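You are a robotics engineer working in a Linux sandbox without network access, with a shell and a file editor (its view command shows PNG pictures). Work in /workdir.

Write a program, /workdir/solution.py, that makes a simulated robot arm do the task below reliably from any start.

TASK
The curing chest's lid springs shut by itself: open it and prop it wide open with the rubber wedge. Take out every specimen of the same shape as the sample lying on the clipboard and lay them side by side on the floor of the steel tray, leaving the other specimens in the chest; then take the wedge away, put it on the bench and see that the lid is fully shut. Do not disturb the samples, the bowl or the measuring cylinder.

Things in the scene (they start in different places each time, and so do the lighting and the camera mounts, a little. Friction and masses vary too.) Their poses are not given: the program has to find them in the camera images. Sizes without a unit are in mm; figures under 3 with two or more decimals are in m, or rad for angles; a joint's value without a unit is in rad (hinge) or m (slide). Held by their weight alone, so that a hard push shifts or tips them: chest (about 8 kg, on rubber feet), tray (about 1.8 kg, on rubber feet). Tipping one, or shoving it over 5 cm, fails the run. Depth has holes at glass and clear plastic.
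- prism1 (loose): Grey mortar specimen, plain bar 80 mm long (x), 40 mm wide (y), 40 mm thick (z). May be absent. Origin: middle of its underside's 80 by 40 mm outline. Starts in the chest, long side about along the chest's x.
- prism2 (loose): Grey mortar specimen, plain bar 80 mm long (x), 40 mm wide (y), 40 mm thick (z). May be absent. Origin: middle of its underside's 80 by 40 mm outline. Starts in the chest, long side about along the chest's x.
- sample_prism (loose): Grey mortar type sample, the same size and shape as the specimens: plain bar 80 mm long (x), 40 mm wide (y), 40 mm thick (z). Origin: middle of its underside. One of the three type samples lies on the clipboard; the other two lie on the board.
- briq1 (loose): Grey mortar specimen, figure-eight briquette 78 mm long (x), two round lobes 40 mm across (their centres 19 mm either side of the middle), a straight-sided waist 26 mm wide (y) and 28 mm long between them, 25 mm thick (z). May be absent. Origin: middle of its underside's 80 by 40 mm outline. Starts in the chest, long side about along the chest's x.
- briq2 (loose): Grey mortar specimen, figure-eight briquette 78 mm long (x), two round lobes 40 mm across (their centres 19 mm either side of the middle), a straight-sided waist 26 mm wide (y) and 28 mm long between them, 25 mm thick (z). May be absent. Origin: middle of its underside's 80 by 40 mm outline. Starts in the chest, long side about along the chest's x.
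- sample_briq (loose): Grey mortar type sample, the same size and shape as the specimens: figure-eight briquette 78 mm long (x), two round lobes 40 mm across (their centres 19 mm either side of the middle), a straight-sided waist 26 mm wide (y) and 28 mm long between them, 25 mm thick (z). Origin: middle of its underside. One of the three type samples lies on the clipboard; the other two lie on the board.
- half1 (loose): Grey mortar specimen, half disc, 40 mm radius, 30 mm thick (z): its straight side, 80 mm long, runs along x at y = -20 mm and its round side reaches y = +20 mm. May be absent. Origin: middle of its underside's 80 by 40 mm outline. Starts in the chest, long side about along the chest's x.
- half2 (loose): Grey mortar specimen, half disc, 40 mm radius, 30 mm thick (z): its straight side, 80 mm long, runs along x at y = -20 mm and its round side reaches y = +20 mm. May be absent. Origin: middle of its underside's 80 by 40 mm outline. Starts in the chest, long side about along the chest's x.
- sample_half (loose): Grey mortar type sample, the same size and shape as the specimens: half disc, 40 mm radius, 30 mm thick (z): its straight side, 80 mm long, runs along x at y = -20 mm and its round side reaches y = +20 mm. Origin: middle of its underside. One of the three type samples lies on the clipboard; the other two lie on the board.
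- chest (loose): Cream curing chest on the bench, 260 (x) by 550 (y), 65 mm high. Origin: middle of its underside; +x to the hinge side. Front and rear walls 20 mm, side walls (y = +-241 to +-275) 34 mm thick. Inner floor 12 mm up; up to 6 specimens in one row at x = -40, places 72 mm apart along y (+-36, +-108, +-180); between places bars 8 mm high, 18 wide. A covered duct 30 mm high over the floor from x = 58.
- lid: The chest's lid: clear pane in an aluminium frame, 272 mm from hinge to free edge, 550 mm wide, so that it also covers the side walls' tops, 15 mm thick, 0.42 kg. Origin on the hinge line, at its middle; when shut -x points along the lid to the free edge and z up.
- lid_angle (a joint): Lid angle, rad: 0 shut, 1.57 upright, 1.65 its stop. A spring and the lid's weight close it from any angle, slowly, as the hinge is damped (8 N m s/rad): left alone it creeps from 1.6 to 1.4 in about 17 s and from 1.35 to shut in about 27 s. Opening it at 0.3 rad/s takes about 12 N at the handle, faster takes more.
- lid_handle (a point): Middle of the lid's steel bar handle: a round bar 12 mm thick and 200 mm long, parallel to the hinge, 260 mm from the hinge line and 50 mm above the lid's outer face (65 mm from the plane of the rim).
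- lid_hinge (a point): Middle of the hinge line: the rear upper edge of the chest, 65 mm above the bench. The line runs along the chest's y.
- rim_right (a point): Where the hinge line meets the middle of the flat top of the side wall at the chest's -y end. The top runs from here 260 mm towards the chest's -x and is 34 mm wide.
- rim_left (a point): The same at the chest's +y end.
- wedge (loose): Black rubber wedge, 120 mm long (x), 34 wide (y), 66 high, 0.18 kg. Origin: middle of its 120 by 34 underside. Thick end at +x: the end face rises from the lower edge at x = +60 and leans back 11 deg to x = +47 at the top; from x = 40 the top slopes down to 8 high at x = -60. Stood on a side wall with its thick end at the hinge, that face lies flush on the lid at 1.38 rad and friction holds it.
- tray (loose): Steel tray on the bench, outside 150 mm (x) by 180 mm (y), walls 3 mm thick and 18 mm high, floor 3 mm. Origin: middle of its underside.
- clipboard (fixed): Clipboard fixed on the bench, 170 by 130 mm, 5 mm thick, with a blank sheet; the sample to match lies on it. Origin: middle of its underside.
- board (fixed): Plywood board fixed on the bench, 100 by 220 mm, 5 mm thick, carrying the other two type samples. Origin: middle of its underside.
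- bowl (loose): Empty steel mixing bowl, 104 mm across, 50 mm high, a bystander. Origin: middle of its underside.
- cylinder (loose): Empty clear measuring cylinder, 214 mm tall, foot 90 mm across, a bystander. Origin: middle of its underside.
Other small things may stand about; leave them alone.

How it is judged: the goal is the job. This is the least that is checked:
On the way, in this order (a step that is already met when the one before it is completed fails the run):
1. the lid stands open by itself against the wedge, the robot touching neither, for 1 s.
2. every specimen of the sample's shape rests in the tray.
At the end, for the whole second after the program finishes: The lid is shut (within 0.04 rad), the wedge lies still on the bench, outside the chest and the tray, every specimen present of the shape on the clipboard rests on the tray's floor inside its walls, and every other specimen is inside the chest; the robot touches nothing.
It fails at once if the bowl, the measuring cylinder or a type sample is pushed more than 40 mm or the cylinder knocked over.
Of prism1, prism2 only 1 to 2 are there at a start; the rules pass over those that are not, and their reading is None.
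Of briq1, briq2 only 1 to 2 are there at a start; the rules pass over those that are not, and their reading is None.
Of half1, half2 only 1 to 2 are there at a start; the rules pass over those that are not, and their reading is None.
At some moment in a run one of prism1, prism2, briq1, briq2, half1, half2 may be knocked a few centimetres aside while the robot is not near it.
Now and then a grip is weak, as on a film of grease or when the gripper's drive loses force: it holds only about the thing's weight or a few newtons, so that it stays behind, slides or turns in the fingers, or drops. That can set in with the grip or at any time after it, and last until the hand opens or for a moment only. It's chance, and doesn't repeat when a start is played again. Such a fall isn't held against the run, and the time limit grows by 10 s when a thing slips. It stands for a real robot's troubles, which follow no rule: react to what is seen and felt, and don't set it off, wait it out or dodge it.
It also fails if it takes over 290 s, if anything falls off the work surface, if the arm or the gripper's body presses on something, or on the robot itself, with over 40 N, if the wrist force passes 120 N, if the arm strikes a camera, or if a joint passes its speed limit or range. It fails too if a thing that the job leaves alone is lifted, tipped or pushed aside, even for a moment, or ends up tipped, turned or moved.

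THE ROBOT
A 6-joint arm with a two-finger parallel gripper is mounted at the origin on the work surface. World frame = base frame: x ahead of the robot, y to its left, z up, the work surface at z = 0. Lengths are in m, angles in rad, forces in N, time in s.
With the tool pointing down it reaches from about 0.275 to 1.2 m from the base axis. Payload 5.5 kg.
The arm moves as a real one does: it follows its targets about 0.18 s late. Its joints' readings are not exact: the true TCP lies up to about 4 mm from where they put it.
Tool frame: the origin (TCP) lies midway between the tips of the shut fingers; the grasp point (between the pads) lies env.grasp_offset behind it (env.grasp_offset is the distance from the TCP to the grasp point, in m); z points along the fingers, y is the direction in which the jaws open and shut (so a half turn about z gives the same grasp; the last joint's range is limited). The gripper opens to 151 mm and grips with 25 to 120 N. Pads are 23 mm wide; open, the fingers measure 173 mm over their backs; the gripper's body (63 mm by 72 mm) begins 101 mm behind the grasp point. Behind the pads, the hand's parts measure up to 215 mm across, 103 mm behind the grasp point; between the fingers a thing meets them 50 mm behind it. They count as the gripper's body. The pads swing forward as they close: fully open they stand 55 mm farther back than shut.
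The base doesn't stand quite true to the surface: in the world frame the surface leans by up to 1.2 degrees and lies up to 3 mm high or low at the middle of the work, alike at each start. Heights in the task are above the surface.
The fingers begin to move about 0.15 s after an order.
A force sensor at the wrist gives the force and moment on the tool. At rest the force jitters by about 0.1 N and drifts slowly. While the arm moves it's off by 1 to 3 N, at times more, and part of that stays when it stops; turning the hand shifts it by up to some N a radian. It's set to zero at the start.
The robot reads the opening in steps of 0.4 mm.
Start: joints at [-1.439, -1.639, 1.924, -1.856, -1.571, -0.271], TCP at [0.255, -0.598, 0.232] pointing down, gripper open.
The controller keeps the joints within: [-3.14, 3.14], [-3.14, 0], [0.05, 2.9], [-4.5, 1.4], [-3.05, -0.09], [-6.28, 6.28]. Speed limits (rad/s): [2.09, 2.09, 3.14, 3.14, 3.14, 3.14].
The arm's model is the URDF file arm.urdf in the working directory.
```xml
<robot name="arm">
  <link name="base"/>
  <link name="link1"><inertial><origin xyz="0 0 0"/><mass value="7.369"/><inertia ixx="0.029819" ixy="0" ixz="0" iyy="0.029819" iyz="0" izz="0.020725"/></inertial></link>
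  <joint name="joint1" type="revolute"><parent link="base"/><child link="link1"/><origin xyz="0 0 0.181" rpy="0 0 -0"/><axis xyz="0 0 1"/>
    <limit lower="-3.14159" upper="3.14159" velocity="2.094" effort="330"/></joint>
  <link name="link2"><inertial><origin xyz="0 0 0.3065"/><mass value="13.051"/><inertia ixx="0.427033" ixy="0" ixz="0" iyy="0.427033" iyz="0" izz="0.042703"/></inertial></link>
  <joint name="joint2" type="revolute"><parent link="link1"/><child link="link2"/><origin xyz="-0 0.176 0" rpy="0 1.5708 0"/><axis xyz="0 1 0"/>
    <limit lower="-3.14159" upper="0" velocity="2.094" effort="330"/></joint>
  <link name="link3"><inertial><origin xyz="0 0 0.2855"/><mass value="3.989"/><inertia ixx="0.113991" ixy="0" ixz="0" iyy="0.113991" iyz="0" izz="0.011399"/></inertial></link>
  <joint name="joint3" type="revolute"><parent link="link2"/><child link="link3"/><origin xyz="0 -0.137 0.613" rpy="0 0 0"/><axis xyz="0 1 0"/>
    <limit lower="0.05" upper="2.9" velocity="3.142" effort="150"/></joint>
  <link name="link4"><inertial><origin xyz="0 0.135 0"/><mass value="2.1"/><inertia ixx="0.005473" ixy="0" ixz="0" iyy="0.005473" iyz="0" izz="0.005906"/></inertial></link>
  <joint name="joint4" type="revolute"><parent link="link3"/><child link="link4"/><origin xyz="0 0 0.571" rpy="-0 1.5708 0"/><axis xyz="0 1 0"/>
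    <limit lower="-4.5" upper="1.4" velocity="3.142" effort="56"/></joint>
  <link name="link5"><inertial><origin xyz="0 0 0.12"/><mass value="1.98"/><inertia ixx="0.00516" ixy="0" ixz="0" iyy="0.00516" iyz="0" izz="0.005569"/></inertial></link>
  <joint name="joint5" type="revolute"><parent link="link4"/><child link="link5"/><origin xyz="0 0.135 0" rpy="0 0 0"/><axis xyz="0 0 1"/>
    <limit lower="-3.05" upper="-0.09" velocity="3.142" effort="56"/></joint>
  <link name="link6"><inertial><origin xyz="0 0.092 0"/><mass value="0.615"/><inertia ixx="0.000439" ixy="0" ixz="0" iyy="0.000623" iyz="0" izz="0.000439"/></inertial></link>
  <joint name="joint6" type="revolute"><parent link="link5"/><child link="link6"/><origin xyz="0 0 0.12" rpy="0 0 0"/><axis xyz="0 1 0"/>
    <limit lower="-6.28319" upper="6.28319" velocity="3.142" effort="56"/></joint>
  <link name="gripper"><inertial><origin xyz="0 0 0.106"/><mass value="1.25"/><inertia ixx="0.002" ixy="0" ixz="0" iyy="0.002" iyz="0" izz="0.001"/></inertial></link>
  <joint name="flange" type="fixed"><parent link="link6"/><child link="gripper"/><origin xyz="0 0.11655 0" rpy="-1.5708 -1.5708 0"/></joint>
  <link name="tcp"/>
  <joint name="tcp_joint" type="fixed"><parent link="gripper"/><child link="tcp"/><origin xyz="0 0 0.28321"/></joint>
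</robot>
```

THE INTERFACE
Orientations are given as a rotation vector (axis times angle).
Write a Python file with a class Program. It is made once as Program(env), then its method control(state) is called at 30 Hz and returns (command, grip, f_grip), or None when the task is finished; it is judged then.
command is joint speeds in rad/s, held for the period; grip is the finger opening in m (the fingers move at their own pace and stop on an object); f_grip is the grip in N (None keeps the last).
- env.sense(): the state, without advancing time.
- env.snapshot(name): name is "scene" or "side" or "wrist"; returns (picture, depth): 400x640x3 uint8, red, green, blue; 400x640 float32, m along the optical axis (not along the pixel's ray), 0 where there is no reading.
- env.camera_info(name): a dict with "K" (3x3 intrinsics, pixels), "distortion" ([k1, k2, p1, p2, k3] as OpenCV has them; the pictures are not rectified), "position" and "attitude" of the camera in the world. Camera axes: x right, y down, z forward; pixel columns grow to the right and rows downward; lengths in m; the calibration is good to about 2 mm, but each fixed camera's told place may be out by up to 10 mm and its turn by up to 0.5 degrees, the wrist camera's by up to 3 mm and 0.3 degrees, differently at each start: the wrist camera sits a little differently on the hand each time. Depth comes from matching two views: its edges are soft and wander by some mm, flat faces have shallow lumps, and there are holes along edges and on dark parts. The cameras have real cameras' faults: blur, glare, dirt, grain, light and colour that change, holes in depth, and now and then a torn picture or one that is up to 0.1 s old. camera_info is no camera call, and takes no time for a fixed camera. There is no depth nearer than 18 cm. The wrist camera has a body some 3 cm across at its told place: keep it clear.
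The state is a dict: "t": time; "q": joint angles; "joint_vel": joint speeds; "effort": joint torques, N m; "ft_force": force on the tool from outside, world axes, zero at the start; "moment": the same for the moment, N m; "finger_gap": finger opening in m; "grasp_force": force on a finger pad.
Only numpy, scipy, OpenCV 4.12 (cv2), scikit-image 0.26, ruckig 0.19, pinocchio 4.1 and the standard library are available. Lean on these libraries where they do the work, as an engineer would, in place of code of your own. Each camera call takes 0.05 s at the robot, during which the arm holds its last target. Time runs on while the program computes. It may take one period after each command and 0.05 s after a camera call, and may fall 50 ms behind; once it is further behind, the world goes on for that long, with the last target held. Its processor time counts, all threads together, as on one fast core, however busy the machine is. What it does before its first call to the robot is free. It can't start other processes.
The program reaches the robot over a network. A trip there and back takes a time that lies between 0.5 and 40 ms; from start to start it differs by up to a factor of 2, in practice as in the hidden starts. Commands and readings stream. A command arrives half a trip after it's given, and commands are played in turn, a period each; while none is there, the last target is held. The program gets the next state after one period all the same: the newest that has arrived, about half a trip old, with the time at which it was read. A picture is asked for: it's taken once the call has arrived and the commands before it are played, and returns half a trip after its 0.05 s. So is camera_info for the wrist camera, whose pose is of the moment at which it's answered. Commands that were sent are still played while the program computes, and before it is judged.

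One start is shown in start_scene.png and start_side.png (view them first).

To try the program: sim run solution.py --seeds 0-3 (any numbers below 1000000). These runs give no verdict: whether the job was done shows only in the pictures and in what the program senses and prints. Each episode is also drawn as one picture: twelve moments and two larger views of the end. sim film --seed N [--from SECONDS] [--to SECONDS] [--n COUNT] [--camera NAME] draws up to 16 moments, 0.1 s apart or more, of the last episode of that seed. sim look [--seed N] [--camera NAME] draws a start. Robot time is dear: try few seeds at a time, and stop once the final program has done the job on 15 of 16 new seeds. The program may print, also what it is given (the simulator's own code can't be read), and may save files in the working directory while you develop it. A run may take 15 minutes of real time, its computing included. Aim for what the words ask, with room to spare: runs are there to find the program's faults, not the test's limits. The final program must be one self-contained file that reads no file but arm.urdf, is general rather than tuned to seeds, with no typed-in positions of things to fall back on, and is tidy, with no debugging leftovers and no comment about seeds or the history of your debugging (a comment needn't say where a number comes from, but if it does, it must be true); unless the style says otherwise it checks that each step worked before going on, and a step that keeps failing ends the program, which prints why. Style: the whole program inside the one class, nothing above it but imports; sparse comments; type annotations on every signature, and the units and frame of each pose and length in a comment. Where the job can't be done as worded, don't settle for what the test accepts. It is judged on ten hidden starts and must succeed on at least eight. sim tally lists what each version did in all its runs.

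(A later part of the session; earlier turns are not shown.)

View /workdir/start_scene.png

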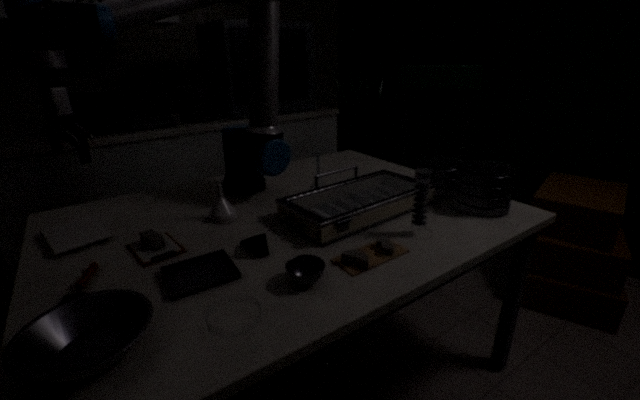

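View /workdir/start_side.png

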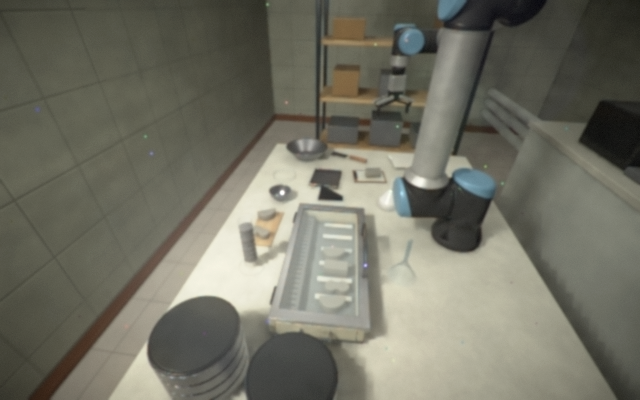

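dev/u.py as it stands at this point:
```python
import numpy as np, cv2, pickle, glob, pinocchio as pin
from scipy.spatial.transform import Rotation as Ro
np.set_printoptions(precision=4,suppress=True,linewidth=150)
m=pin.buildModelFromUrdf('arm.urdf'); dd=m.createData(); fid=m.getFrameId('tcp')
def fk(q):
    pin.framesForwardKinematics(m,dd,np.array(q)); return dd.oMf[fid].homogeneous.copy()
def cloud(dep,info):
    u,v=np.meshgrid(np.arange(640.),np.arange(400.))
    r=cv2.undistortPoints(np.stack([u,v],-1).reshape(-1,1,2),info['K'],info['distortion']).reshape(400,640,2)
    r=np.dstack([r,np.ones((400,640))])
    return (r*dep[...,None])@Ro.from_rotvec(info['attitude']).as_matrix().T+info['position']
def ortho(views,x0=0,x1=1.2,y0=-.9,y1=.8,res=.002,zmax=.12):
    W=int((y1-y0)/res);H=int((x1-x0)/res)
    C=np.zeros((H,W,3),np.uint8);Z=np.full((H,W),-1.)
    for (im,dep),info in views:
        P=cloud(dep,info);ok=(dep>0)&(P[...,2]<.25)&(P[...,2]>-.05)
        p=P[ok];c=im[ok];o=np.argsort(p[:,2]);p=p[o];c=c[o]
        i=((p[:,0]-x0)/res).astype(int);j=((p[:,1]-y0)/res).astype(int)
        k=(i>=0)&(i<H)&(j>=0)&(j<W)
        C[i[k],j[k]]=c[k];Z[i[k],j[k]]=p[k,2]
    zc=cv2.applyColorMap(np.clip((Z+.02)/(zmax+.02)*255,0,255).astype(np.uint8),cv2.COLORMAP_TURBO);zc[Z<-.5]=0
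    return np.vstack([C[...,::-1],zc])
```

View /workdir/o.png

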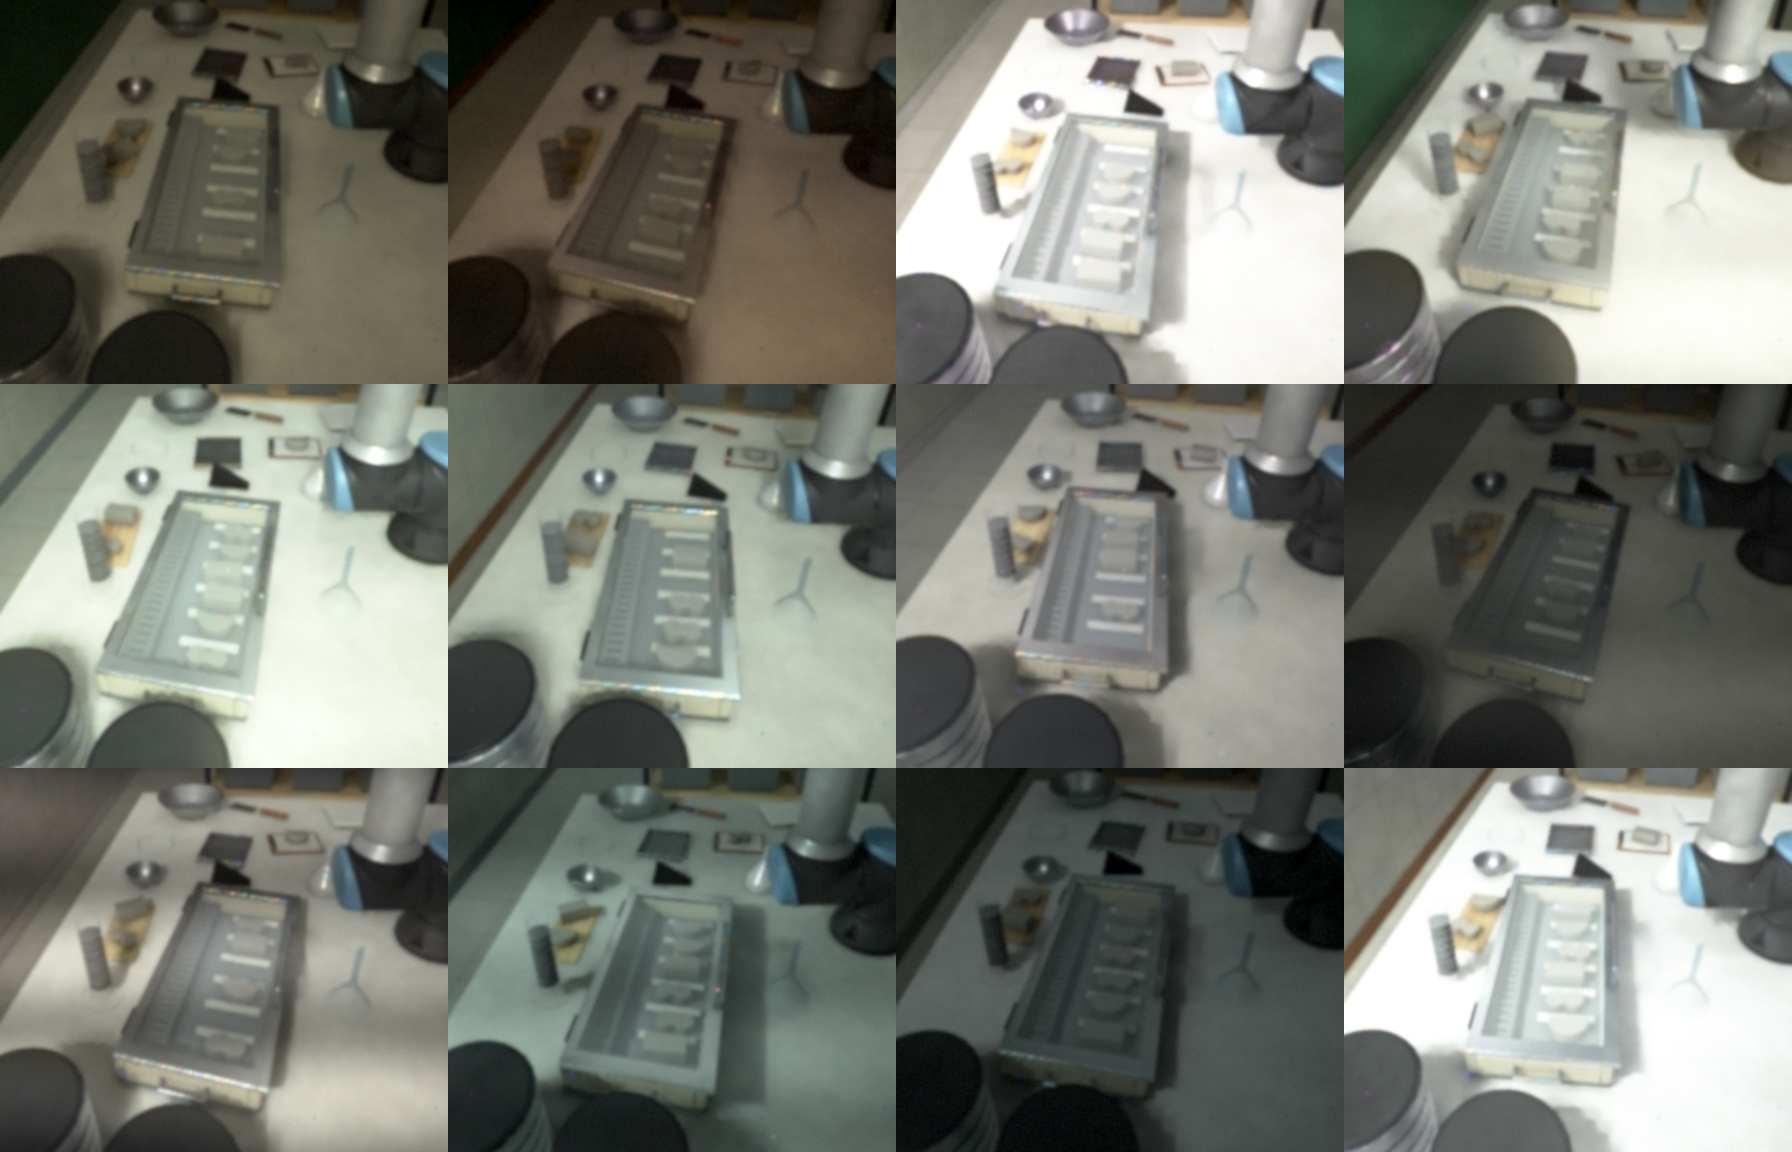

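```bash
cd /workdir; cat > dev/p1.py <<'E'
import numpy as np, pickle, time, pinocchio as pin
from scipy.spatial.transform import Rotation as Ro
class Program:
    def __init__(s, env):
        s.env=env; s.m=pin.buildModelFromUrdf('arm.urdf'); s.d=s.m.createData(); s.f=s.m.getFrameId('tcp')
        s.st=env.sense(); s.q=s.st['q'].copy(); s.g=.151; s.job=s.run(); s.log=[]; s.views=[]
    def control(s,st):
        s.st=st; s.log.append((st,s.q.copy()))
        q=next(s.job,None)
        if q is None:
            pickle.dump((s.views,s.log),open('data/p1_%d.pkl'%(time.time()*1000%1e8),'wb')); return None
        v=(q-s.q)*30; s.q=q.copy(); return v,s.g,40
    def ik(s,T,q):
        q=q.copy()
        for i in range(100):
            pin.framesForwardKinematics(s.m,s.d,q); M=s.d.oMf[s.f]
            e=np.r_[T[:3,3]-M.translation,pin.log3(T[:3,:3]@M.rotation.T)]
            if np.linalg.norm(e)<1e-6: break
            J=pin.computeFrameJacobian(s.m,s.d,q,s.f,pin.LOCAL_WORLD_ALIGNED)
            dq=J.T@np.linalg.solve(J@J.T+1e-6*np.eye(6),e); q+=dq*min(1,.3/abs(dq).max())
        return q
    def pose(s,p,yaw,tilt=0):
        T=np.eye(4);T[:3,:3]=Ro.from_euler('ZY',[yaw,-tilt]).as_matrix()@np.diag([-1,1,-1]);T[:3,3]=p;return T
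    def mj(s,p,yaw,tilt=0):
        a=np.arctan2(p[1],p[0])-.35
        q1=s.ik(s.pose(p,yaw,tilt),np.array([a,-1.7,2,-1.85,-1.57,a-yaw+np.pi])); q0=s.q.copy()
        n=int(30*max(.8,abs(q1-q0).max()*1.0,abs(q1-q0)[:3].max()*2))
        for u in np.arange(1,n+1)/n: yield q0+(q1-q0)*(10*u**3-15*u**4+6*u**5)
        for i in range(14): yield s.q
    def snap(s,n='wrist'):
        s.views.append((n,s.env.snapshot(n),s.env.camera_info(n),s.env.sense()))
    def run(s):
        s.snap('scene');s.snap('side');s.snap()
        for p,y,t in [((.36,-.36,.36),-.7,0),((.45,.18,.40),0,0),((.5,.2,.3),0,0),((.48,-.05,.18),0,0),((.42,.2,.22),0,0),((.46,-.18,.15),0,0),((.46,-.18,.15),1.2,0),((.55,-.36,.13),0,0),((.33,-.43,.11),-.5,0)]:
            yield from s.mj(np.array(p),y,t); s.snap()
        for g in (.1,.06,.03,0):
            s.g=g
            for i in range(25): yield s.q
            s.snap()
E
sim run dev/p1.py --seeds 3-6; cat > dev/a1.py <<'E'
from u import *
import sys
fs=sorted(glob.glob('data/p1*'))
V,L=pickle.load(open(fs[int(sys.argv[1])],'rb'))
for n,(im,d),i,st in V[2:]:
    C=np.eye(4);C[:3,:3]=Ro.from_rotvec(i['attitude']).as_matrix();C[:3,3]=i['position']
    X=np.linalg.inv(fk(st['q']))@C;print(round(st['t'],2),st['q'],X[:3,3],st['ft_force'],st['finger_gap'])
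print(L[-1][0]['q']-L[-1][1]); print([round(l[0]['finger_gap'],3) for l in L[-100:]])
ims=[v[1][0][...,::-1] for v in V[3:15]]
cv2.imwrite('o.png',np.vstack([np.hstack(ims[i:i+3]) for i in (0,3,6,9)]))
def zc(v):
    z=cloud(v[1][1],v[2])[...,2];c=cv2.applyColorMap(np.clip((z+.02)/.16*255,0,255).astype(np.uint8),cv2.COLORMAP_TURBO);c[v[1][1]==0]=0;return c
ims=[zc(v) for v in V[3:15]]
cv2.imwrite('o2.png',np.vstack([np.hstack(ims[i:i+3]) for i in (0,3,6,9)]))
E
python3 dev/a1.py 0
```

View /workdir/o.png

View /workdir/o2.png

```text
seed 3: ran (22.66 s)
  peaks (forces smoothed over 0.04 s; joint_speed as a share of its limit): {'wrist_N': 3.12, 'joint_speed': 0.59}
seed 4: ran (22.66 s)
  peaks (forces smoothed over 0.04 s; joint_speed as a share of its limit): {'wrist_N': 3.12, 'joint_speed': 0.59}
seed 5: ran (22.66 s)
  peaks (forces smoothed over 0.04 s; joint_speed as a share of its limit): {'wrist_N': 3.12, 'joint_speed': 0.59}
seed 6: ran (22.67 s)
  peaks (forces smoothed over 0.04 s; joint_speed as a share of its limit): {'wrist_N': 3.12, 'joint_speed': 0.59}
seed 3 drawn, picture: /workdir/pics/film_5_3.png
seed 4 drawn, picture: /workdir/pics/film_5_4.png
seed 5 drawn, picture: /workdir/pics/film_5_5.png
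seed 6 drawn, picture: /workdir/pics/film_5_6.png
4 run
0.17 [-1.439  -1.6387  1.9242 -1.8563 -1.5708 -0.271 ] [ 0.0868 -0.0198 -0.224 ] [ 0.0278 -0.0695 -0.0224] 0.15066
3.67 [-1.1342 -1.9248  1.9182 -1.5642 -1.5708  2.7073] [ 0.0868 -0.0198 -0.224 ] [ 0.9088 -1.7637 -0.1477] 0.15066
6.47 [ 0.0133 -1.9663  1.8732 -1.4777 -1.5708  3.1549] [ 0.0868 -0.0198 -0.224 ] [ 1.431  -1.0945 -0.2137] 0.15066
7.81 [ 0.0515 -1.8643  1.9836 -1.6901 -1.5708  3.1931] [ 0.0868 -0.0198 -0.224 ] [ 1.3989 -1.0345  0.1221] 0.15066
9.38 [-0.4725 -1.9257  2.2391 -1.8841 -1.5708  2.6691] [ 0.0868 -0.0198 -0.224 ] [ 1.7588 -0.8892  0.1138] 0.15066
10.97 [ 0.0609 -1.9842  2.2006 -1.7872 -1.5708  3.2025] [ 0.0868 -0.0198 -0.224 ] [ 1.5435 -1.0239 -0.0167] 0.15066
13.08 [-0.7329 -1.8801  2.2664 -1.9571 -1.5708  2.4087] [ 0.0868 -0.0198 -0.224 ] [ 1.6157 -1.0343  0.148 ] 0.15066
14.82 [-0.733  -1.8801  2.2665 -1.9571 -1.5708  1.2089] [ 0.0868 -0.0198 -0.224 ] [ 0.7321 -0.1757 -0.1333] 0.15066
16.42 [-0.8474 -1.5583  2.0393 -2.0518 -1.5708  2.2938] [ 0.0868 -0.0198 -0.224 ] [ 1.3039 -1.3257  0.0501] 0.15066
17.75 [-1.2428 -1.7465  2.2485 -2.0729 -1.5708  2.3985] [ 0.0868 -0.0198 -0.224 ] [ 1.4956 -1.665  -0.4741] 0.15066
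18.65 [-1.243  -1.7466  2.2486 -2.0729 -1.5708  2.3986] [ 0.0868 -0.0198 -0.224 ] [ 1.3954 -1.7632 -0.0663] 0.10006799999999999
19.55 [-1.243  -1.7465  2.2486 -2.0729 -1.5708  2.3986] [ 0.0868 -0.0198 -0.224 ] [ 1.4263 -1.7914 -0.1514] 0.059892
20.45 [-1.243  -1.7465  2.2486 -2.0729 -1.5708  2.3986] [ 0.0868 -0.0198 -0.224 ] [ 1.3512 -1.5765 -0.0591] 0.030132
21.36 [-1.243  -1.7465  2.2486 -2.0729 -1.5708  2.3986] [ 0.0868 -0.0198 -0.224 ] [ 1.3896 -1.6036 -0.1227] 0.0
[-0. -0. -0.  0. -0.  0.]
[0.151, 0.151, 0.151, 0.151, 0.15, 0.147, 0.144, 0.14, 0.135, 0.131, 0.126, 0.12, 0.114, 0.108, 0.102, 0.1, 0.1, 0.1, 0.1, 0.1, 0.1, 0.1, 0.1, 0.1, 0.1, 0.1, 0.1, 0.1, 0.1, 0.099, 0.095, 0.09, 0.084, 0.079, 0.074, 0.068, 0.063, 0.06, 0.06, 0.06, 0.06, 0.06, 0.06, 0.06, 0.06, 0.06, 0.06, 0.06, 0.06, 0.06, 0.06, 0.06, 0.06, 0.06, 0.06, 0.055, 0.05, 0.044, 0.039, 0.034, 0.031, 0.03, 0.03, 0.03, 0.03, 0.03, 0.03, 0.03, 0.03, 0.03, 0.03, 0.03, 0.03, 0.03, 0.03, 0.03, 0.03, 0.03, 0.03, 0.029, 0.025, 0.02, 0.015, 0.009, 0.004, 0.0, 0.0, 0.0, 0.0, 0.0, -0.0, 0.0, 0.0, 0.0, -0.0, -0.0, -0.0, -0.0, -0.0, -0.0]
```

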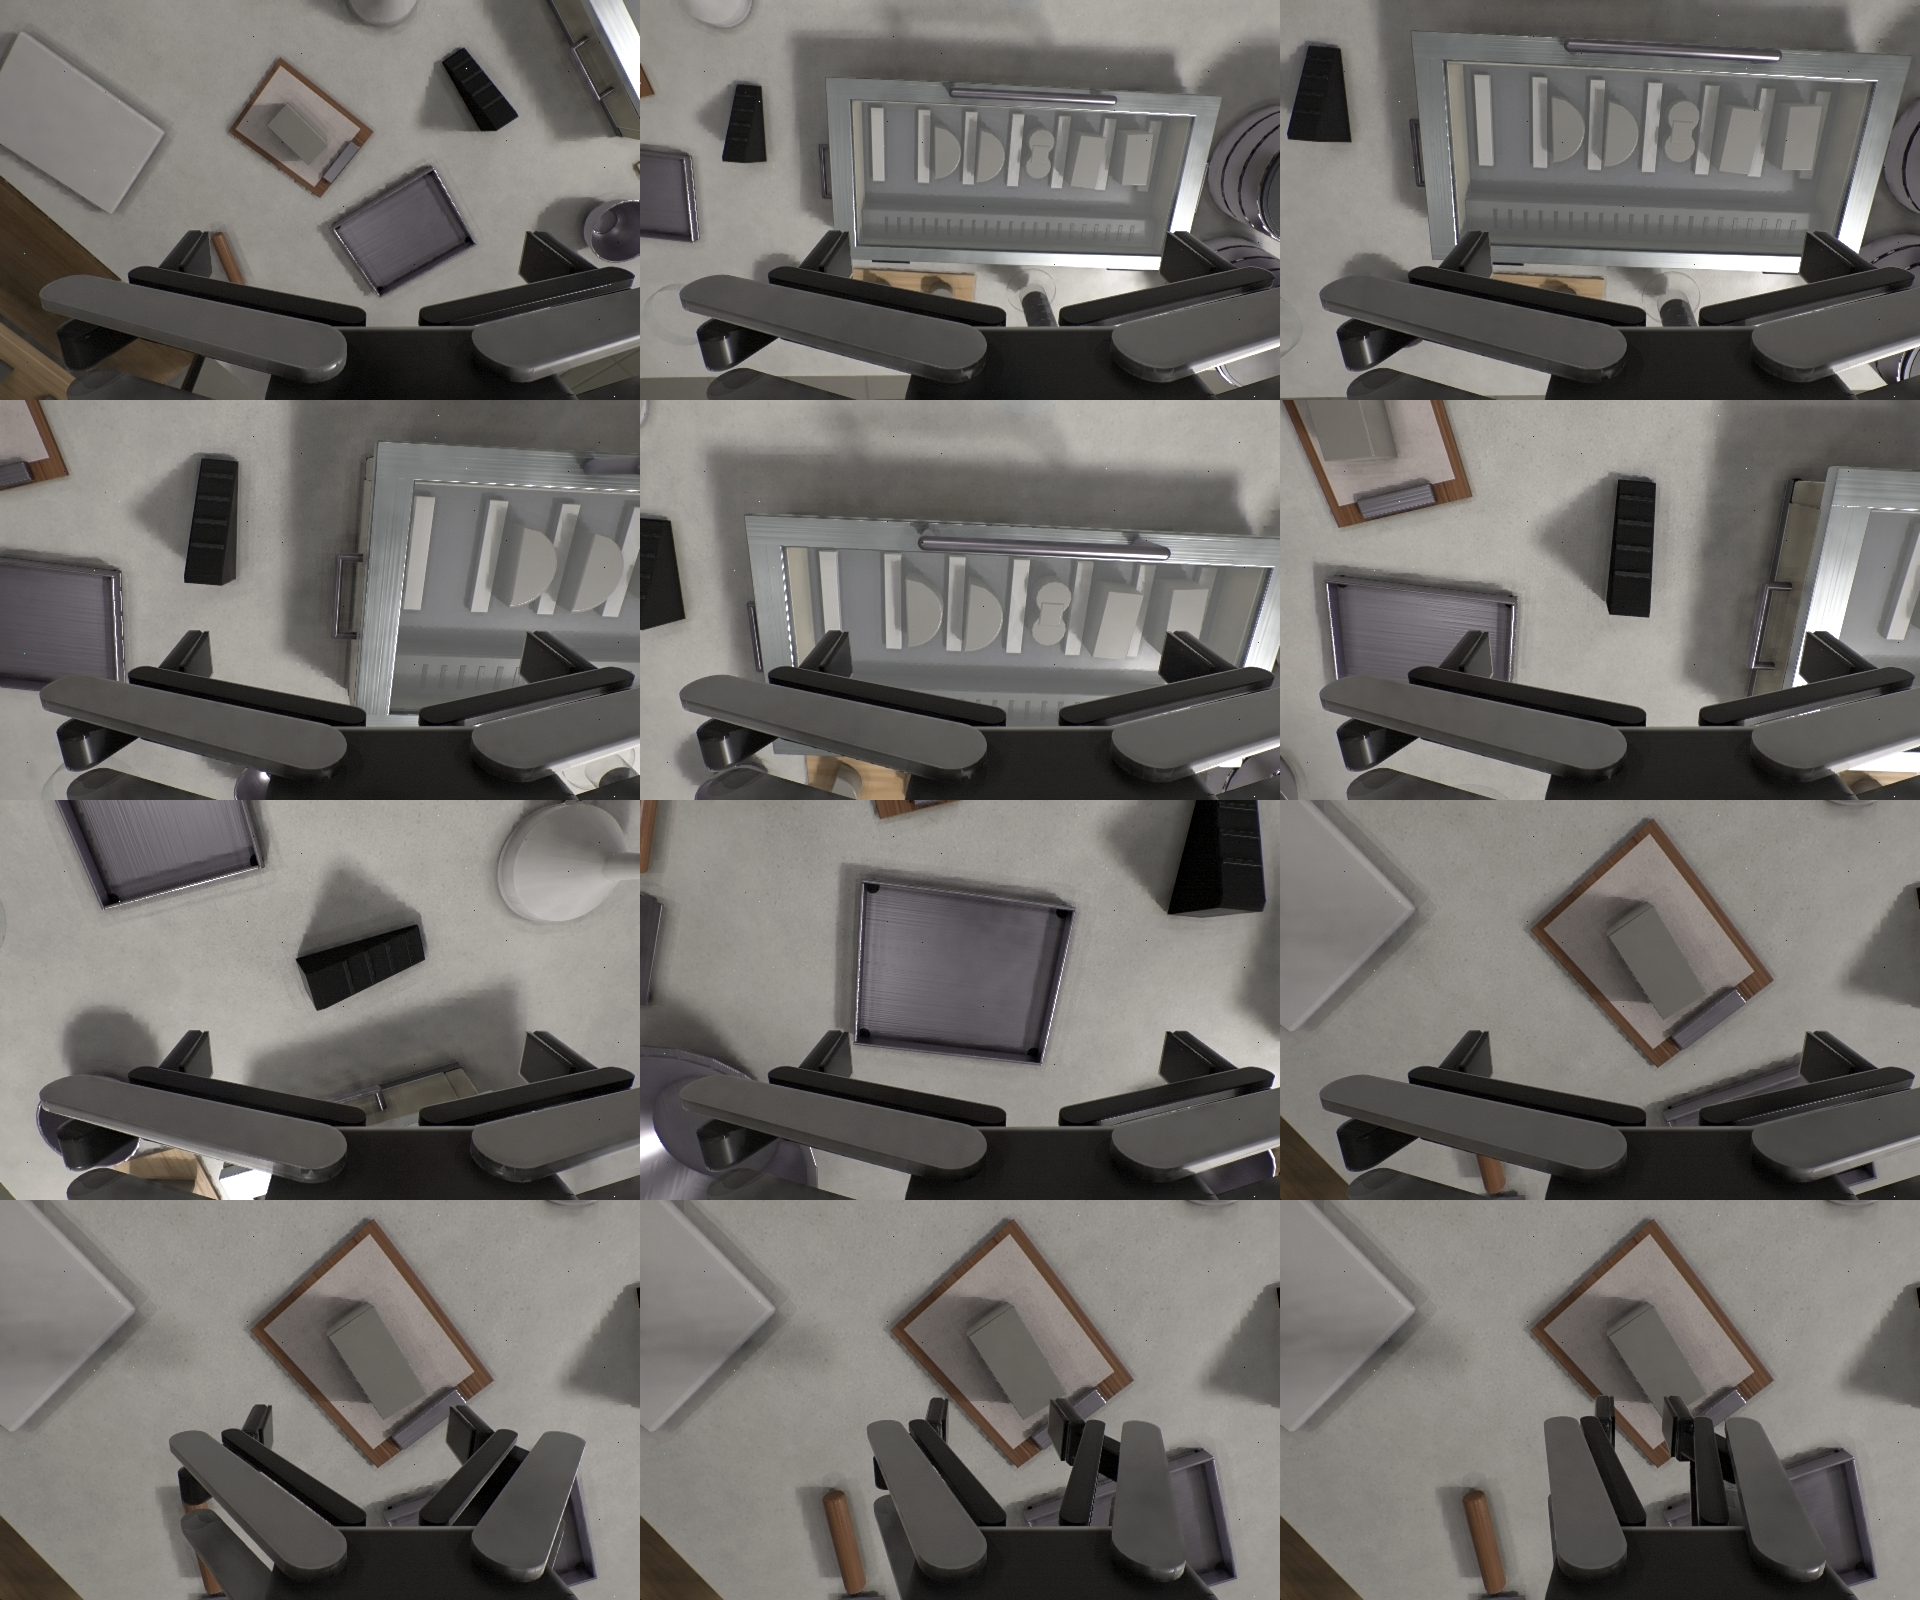

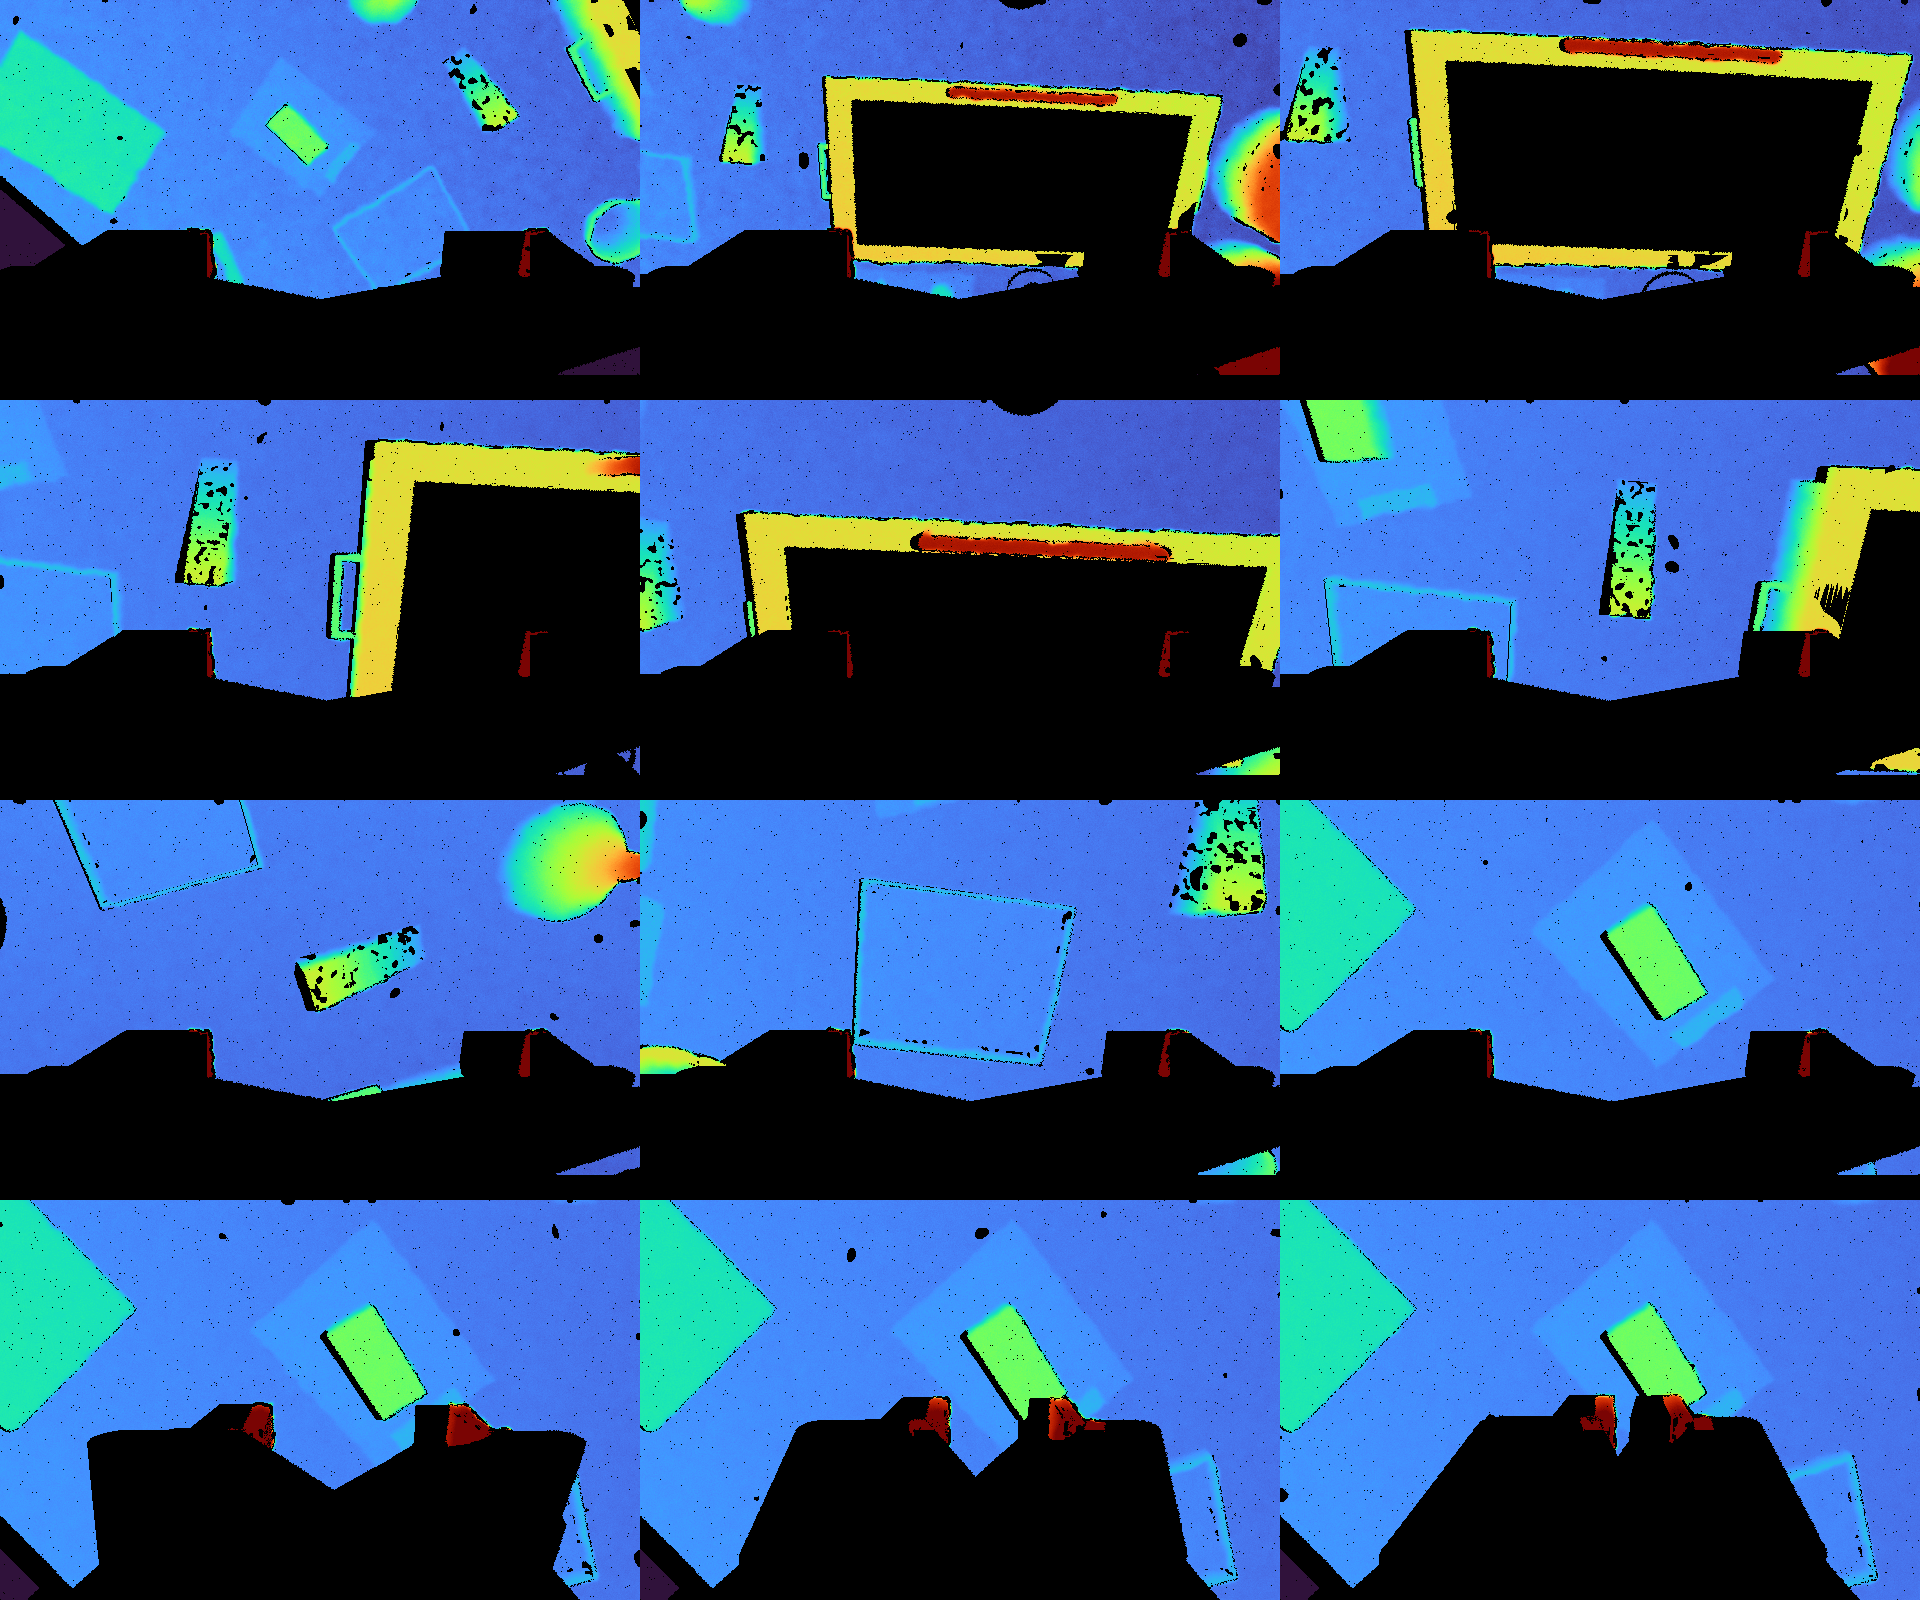

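```bash
cd /workdir; cat > dev/a2.py <<'E'
from u import *
def zc(v):
    z=cloud(v[1][1],v[2])[...,2];c=cv2.applyColorMap(np.clip((z+.02)/.16*255,0,255).astype(np.uint8),cv2.COLORMAP_TURBO);c[v[1][1]==0]=0;return c
rows=[]
for f in sorted(glob.glob('data/p1*')):
    V,L=pickle.load(open(f,'rb'))
    print(f)
    for v in V[:12]:
        P=cloud(v[1][1],v[2]);p=P[(v[1][1]>0)&(abs(P[...,2])<.03)][::7]
        A=np.c_[p[:,0]-.5,p[:,1],np.ones(len(p))];k=np.ones(len(p),bool)
        for th in (.01,.006,.004,.003,.002,.002):
            c=np.linalg.lstsq(A[k],p[k,2],rcond=None)[0];r=p[:,2]-A@c;k=abs(r)<th
        print(v[0],c,k.mean().round(2),r[k].std().round(4))
    rows+= [np.hstack([V[i][1][0][:290,:,::-1] for i in (3,4,8)]),np.hstack([zc(V[i])[:290] for i in (3,4,8)])]
cv2.imwrite('o.png',np.vstack(rows[2:]))
E
python3 dev/a2.py
```

View /workdir/o.png

View /workdir/pics/film_5_5.png

```text
data/p1_16956967.pkl
scene [-0.0058 -0.0129  0.0048] 0.48 0.0011
side [-0.0001 -0.0064 -0.0019] 0.47 0.0011
wrist [-0.0048 -0.0108  0.0001] 0.79 0.0009
wrist [-0.0018 -0.0163 -0.0011] 0.73 0.001
wrist [ 0.0042 -0.0122  0.002 ] 0.76 0.001
wrist [ 0.0035 -0.0117  0.0016] 0.8 0.0009
wrist [ 0.0024 -0.0154  0.001 ] 0.8 0.0009
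wrist [ 0.003  -0.0119  0.0022] 0.93 0.0009
wrist [ 0.     -0.0152  0.0003] 0.78 0.0008
wrist [-0.001  -0.0146  0.0004] 0.85 0.0008
wrist [ 0.0007 -0.0151 -0.0007] 0.75 0.0008
wrist [-0.0031 -0.0154 -0.0013] 0.81 0.0008
data/p1_16959847.pkl
scene [-0.0006 -0.0078  0.002 ] 0.46 0.0011
side [ 0.0031 -0.0107  0.0034] 0.5 0.0011
wrist [-0.0035 -0.0096  0.0053] 0.81 0.0009
wrist [-0.002  -0.0189  0.0021] 0.75 0.001
wrist [ 0.0064 -0.0145  0.0069] 0.75 0.001
wrist [ 0.0051 -0.0141  0.0063] 0.8 0.0009
wrist [ 0.0047 -0.0171  0.0051] 0.83 0.0009
wrist [ 0.0055 -0.0139  0.007 ] 0.93 0.0009
wrist [ 0.0016 -0.017   0.004 ] 0.8 0.0008
wrist [ 0.0017 -0.0158  0.0044] 0.82 0.0009
wrist [ 0.0046 -0.017   0.0025] 0.78 0.0008
wrist [-0.0028 -0.018   0.0015] 0.8 0.0008
data/p1_16960275.pkl
scene [-0.0091 -0.0107  0.01  ] 0.48 0.0011
side [-0.0067 -0.0073 -0.0054] 0.49 0.0011
wrist [-0.004  -0.0087  0.0005] 0.78 0.0009
wrist [-0.0012 -0.0185 -0.0031] 0.73 0.001
wrist [ 0.006  -0.0139  0.0012] 0.76 0.001
wrist [ 0.0054 -0.0136  0.0008] 0.83 0.0009
wrist [ 0.0044 -0.0165 -0.0001] 0.82 0.0009
wrist [ 0.0053 -0.0136  0.0016] 0.93 0.0009
wrist [ 0.0019 -0.0165 -0.0009] 0.79 0.0008
wrist [ 0.0013 -0.0137 -0.0004] 0.83 0.0008
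wrist [ 0.0039 -0.0165 -0.0024] 0.75 0.0008
wrist [-0.002  -0.0178 -0.0033] 0.8 0.0008
data/p1_16961587.pkl
scene [-0.0031 -0.0118 -0.0056] 0.44 0.0011
side [-0.0006 -0.0158  0.0057] 0.48 0.0011
wrist [-0.003  -0.0081  0.0046] 0.78 0.0009
wrist [-0.0025 -0.0192 -0.0001] 0.73 0.001
wrist [ 0.0054 -0.015   0.0048] 0.76 0.001
wrist [ 0.0045 -0.0145  0.0045] 0.79 0.0009
wrist [ 0.0053 -0.0184  0.0033] 0.8 0.0009
wrist [ 0.0054 -0.0145  0.0053] 0.93 0.0009
wrist [ 0.0018 -0.0181  0.0023] 0.75 0.0008
wrist [ 0.0022 -0.0142  0.003 ] 0.83 0.0008
wrist [ 0.0021 -0.0176  0.0007] 0.75 0.0008
wrist [-0.0028 -0.0185 -0.0002] 0.81 0.0008
```

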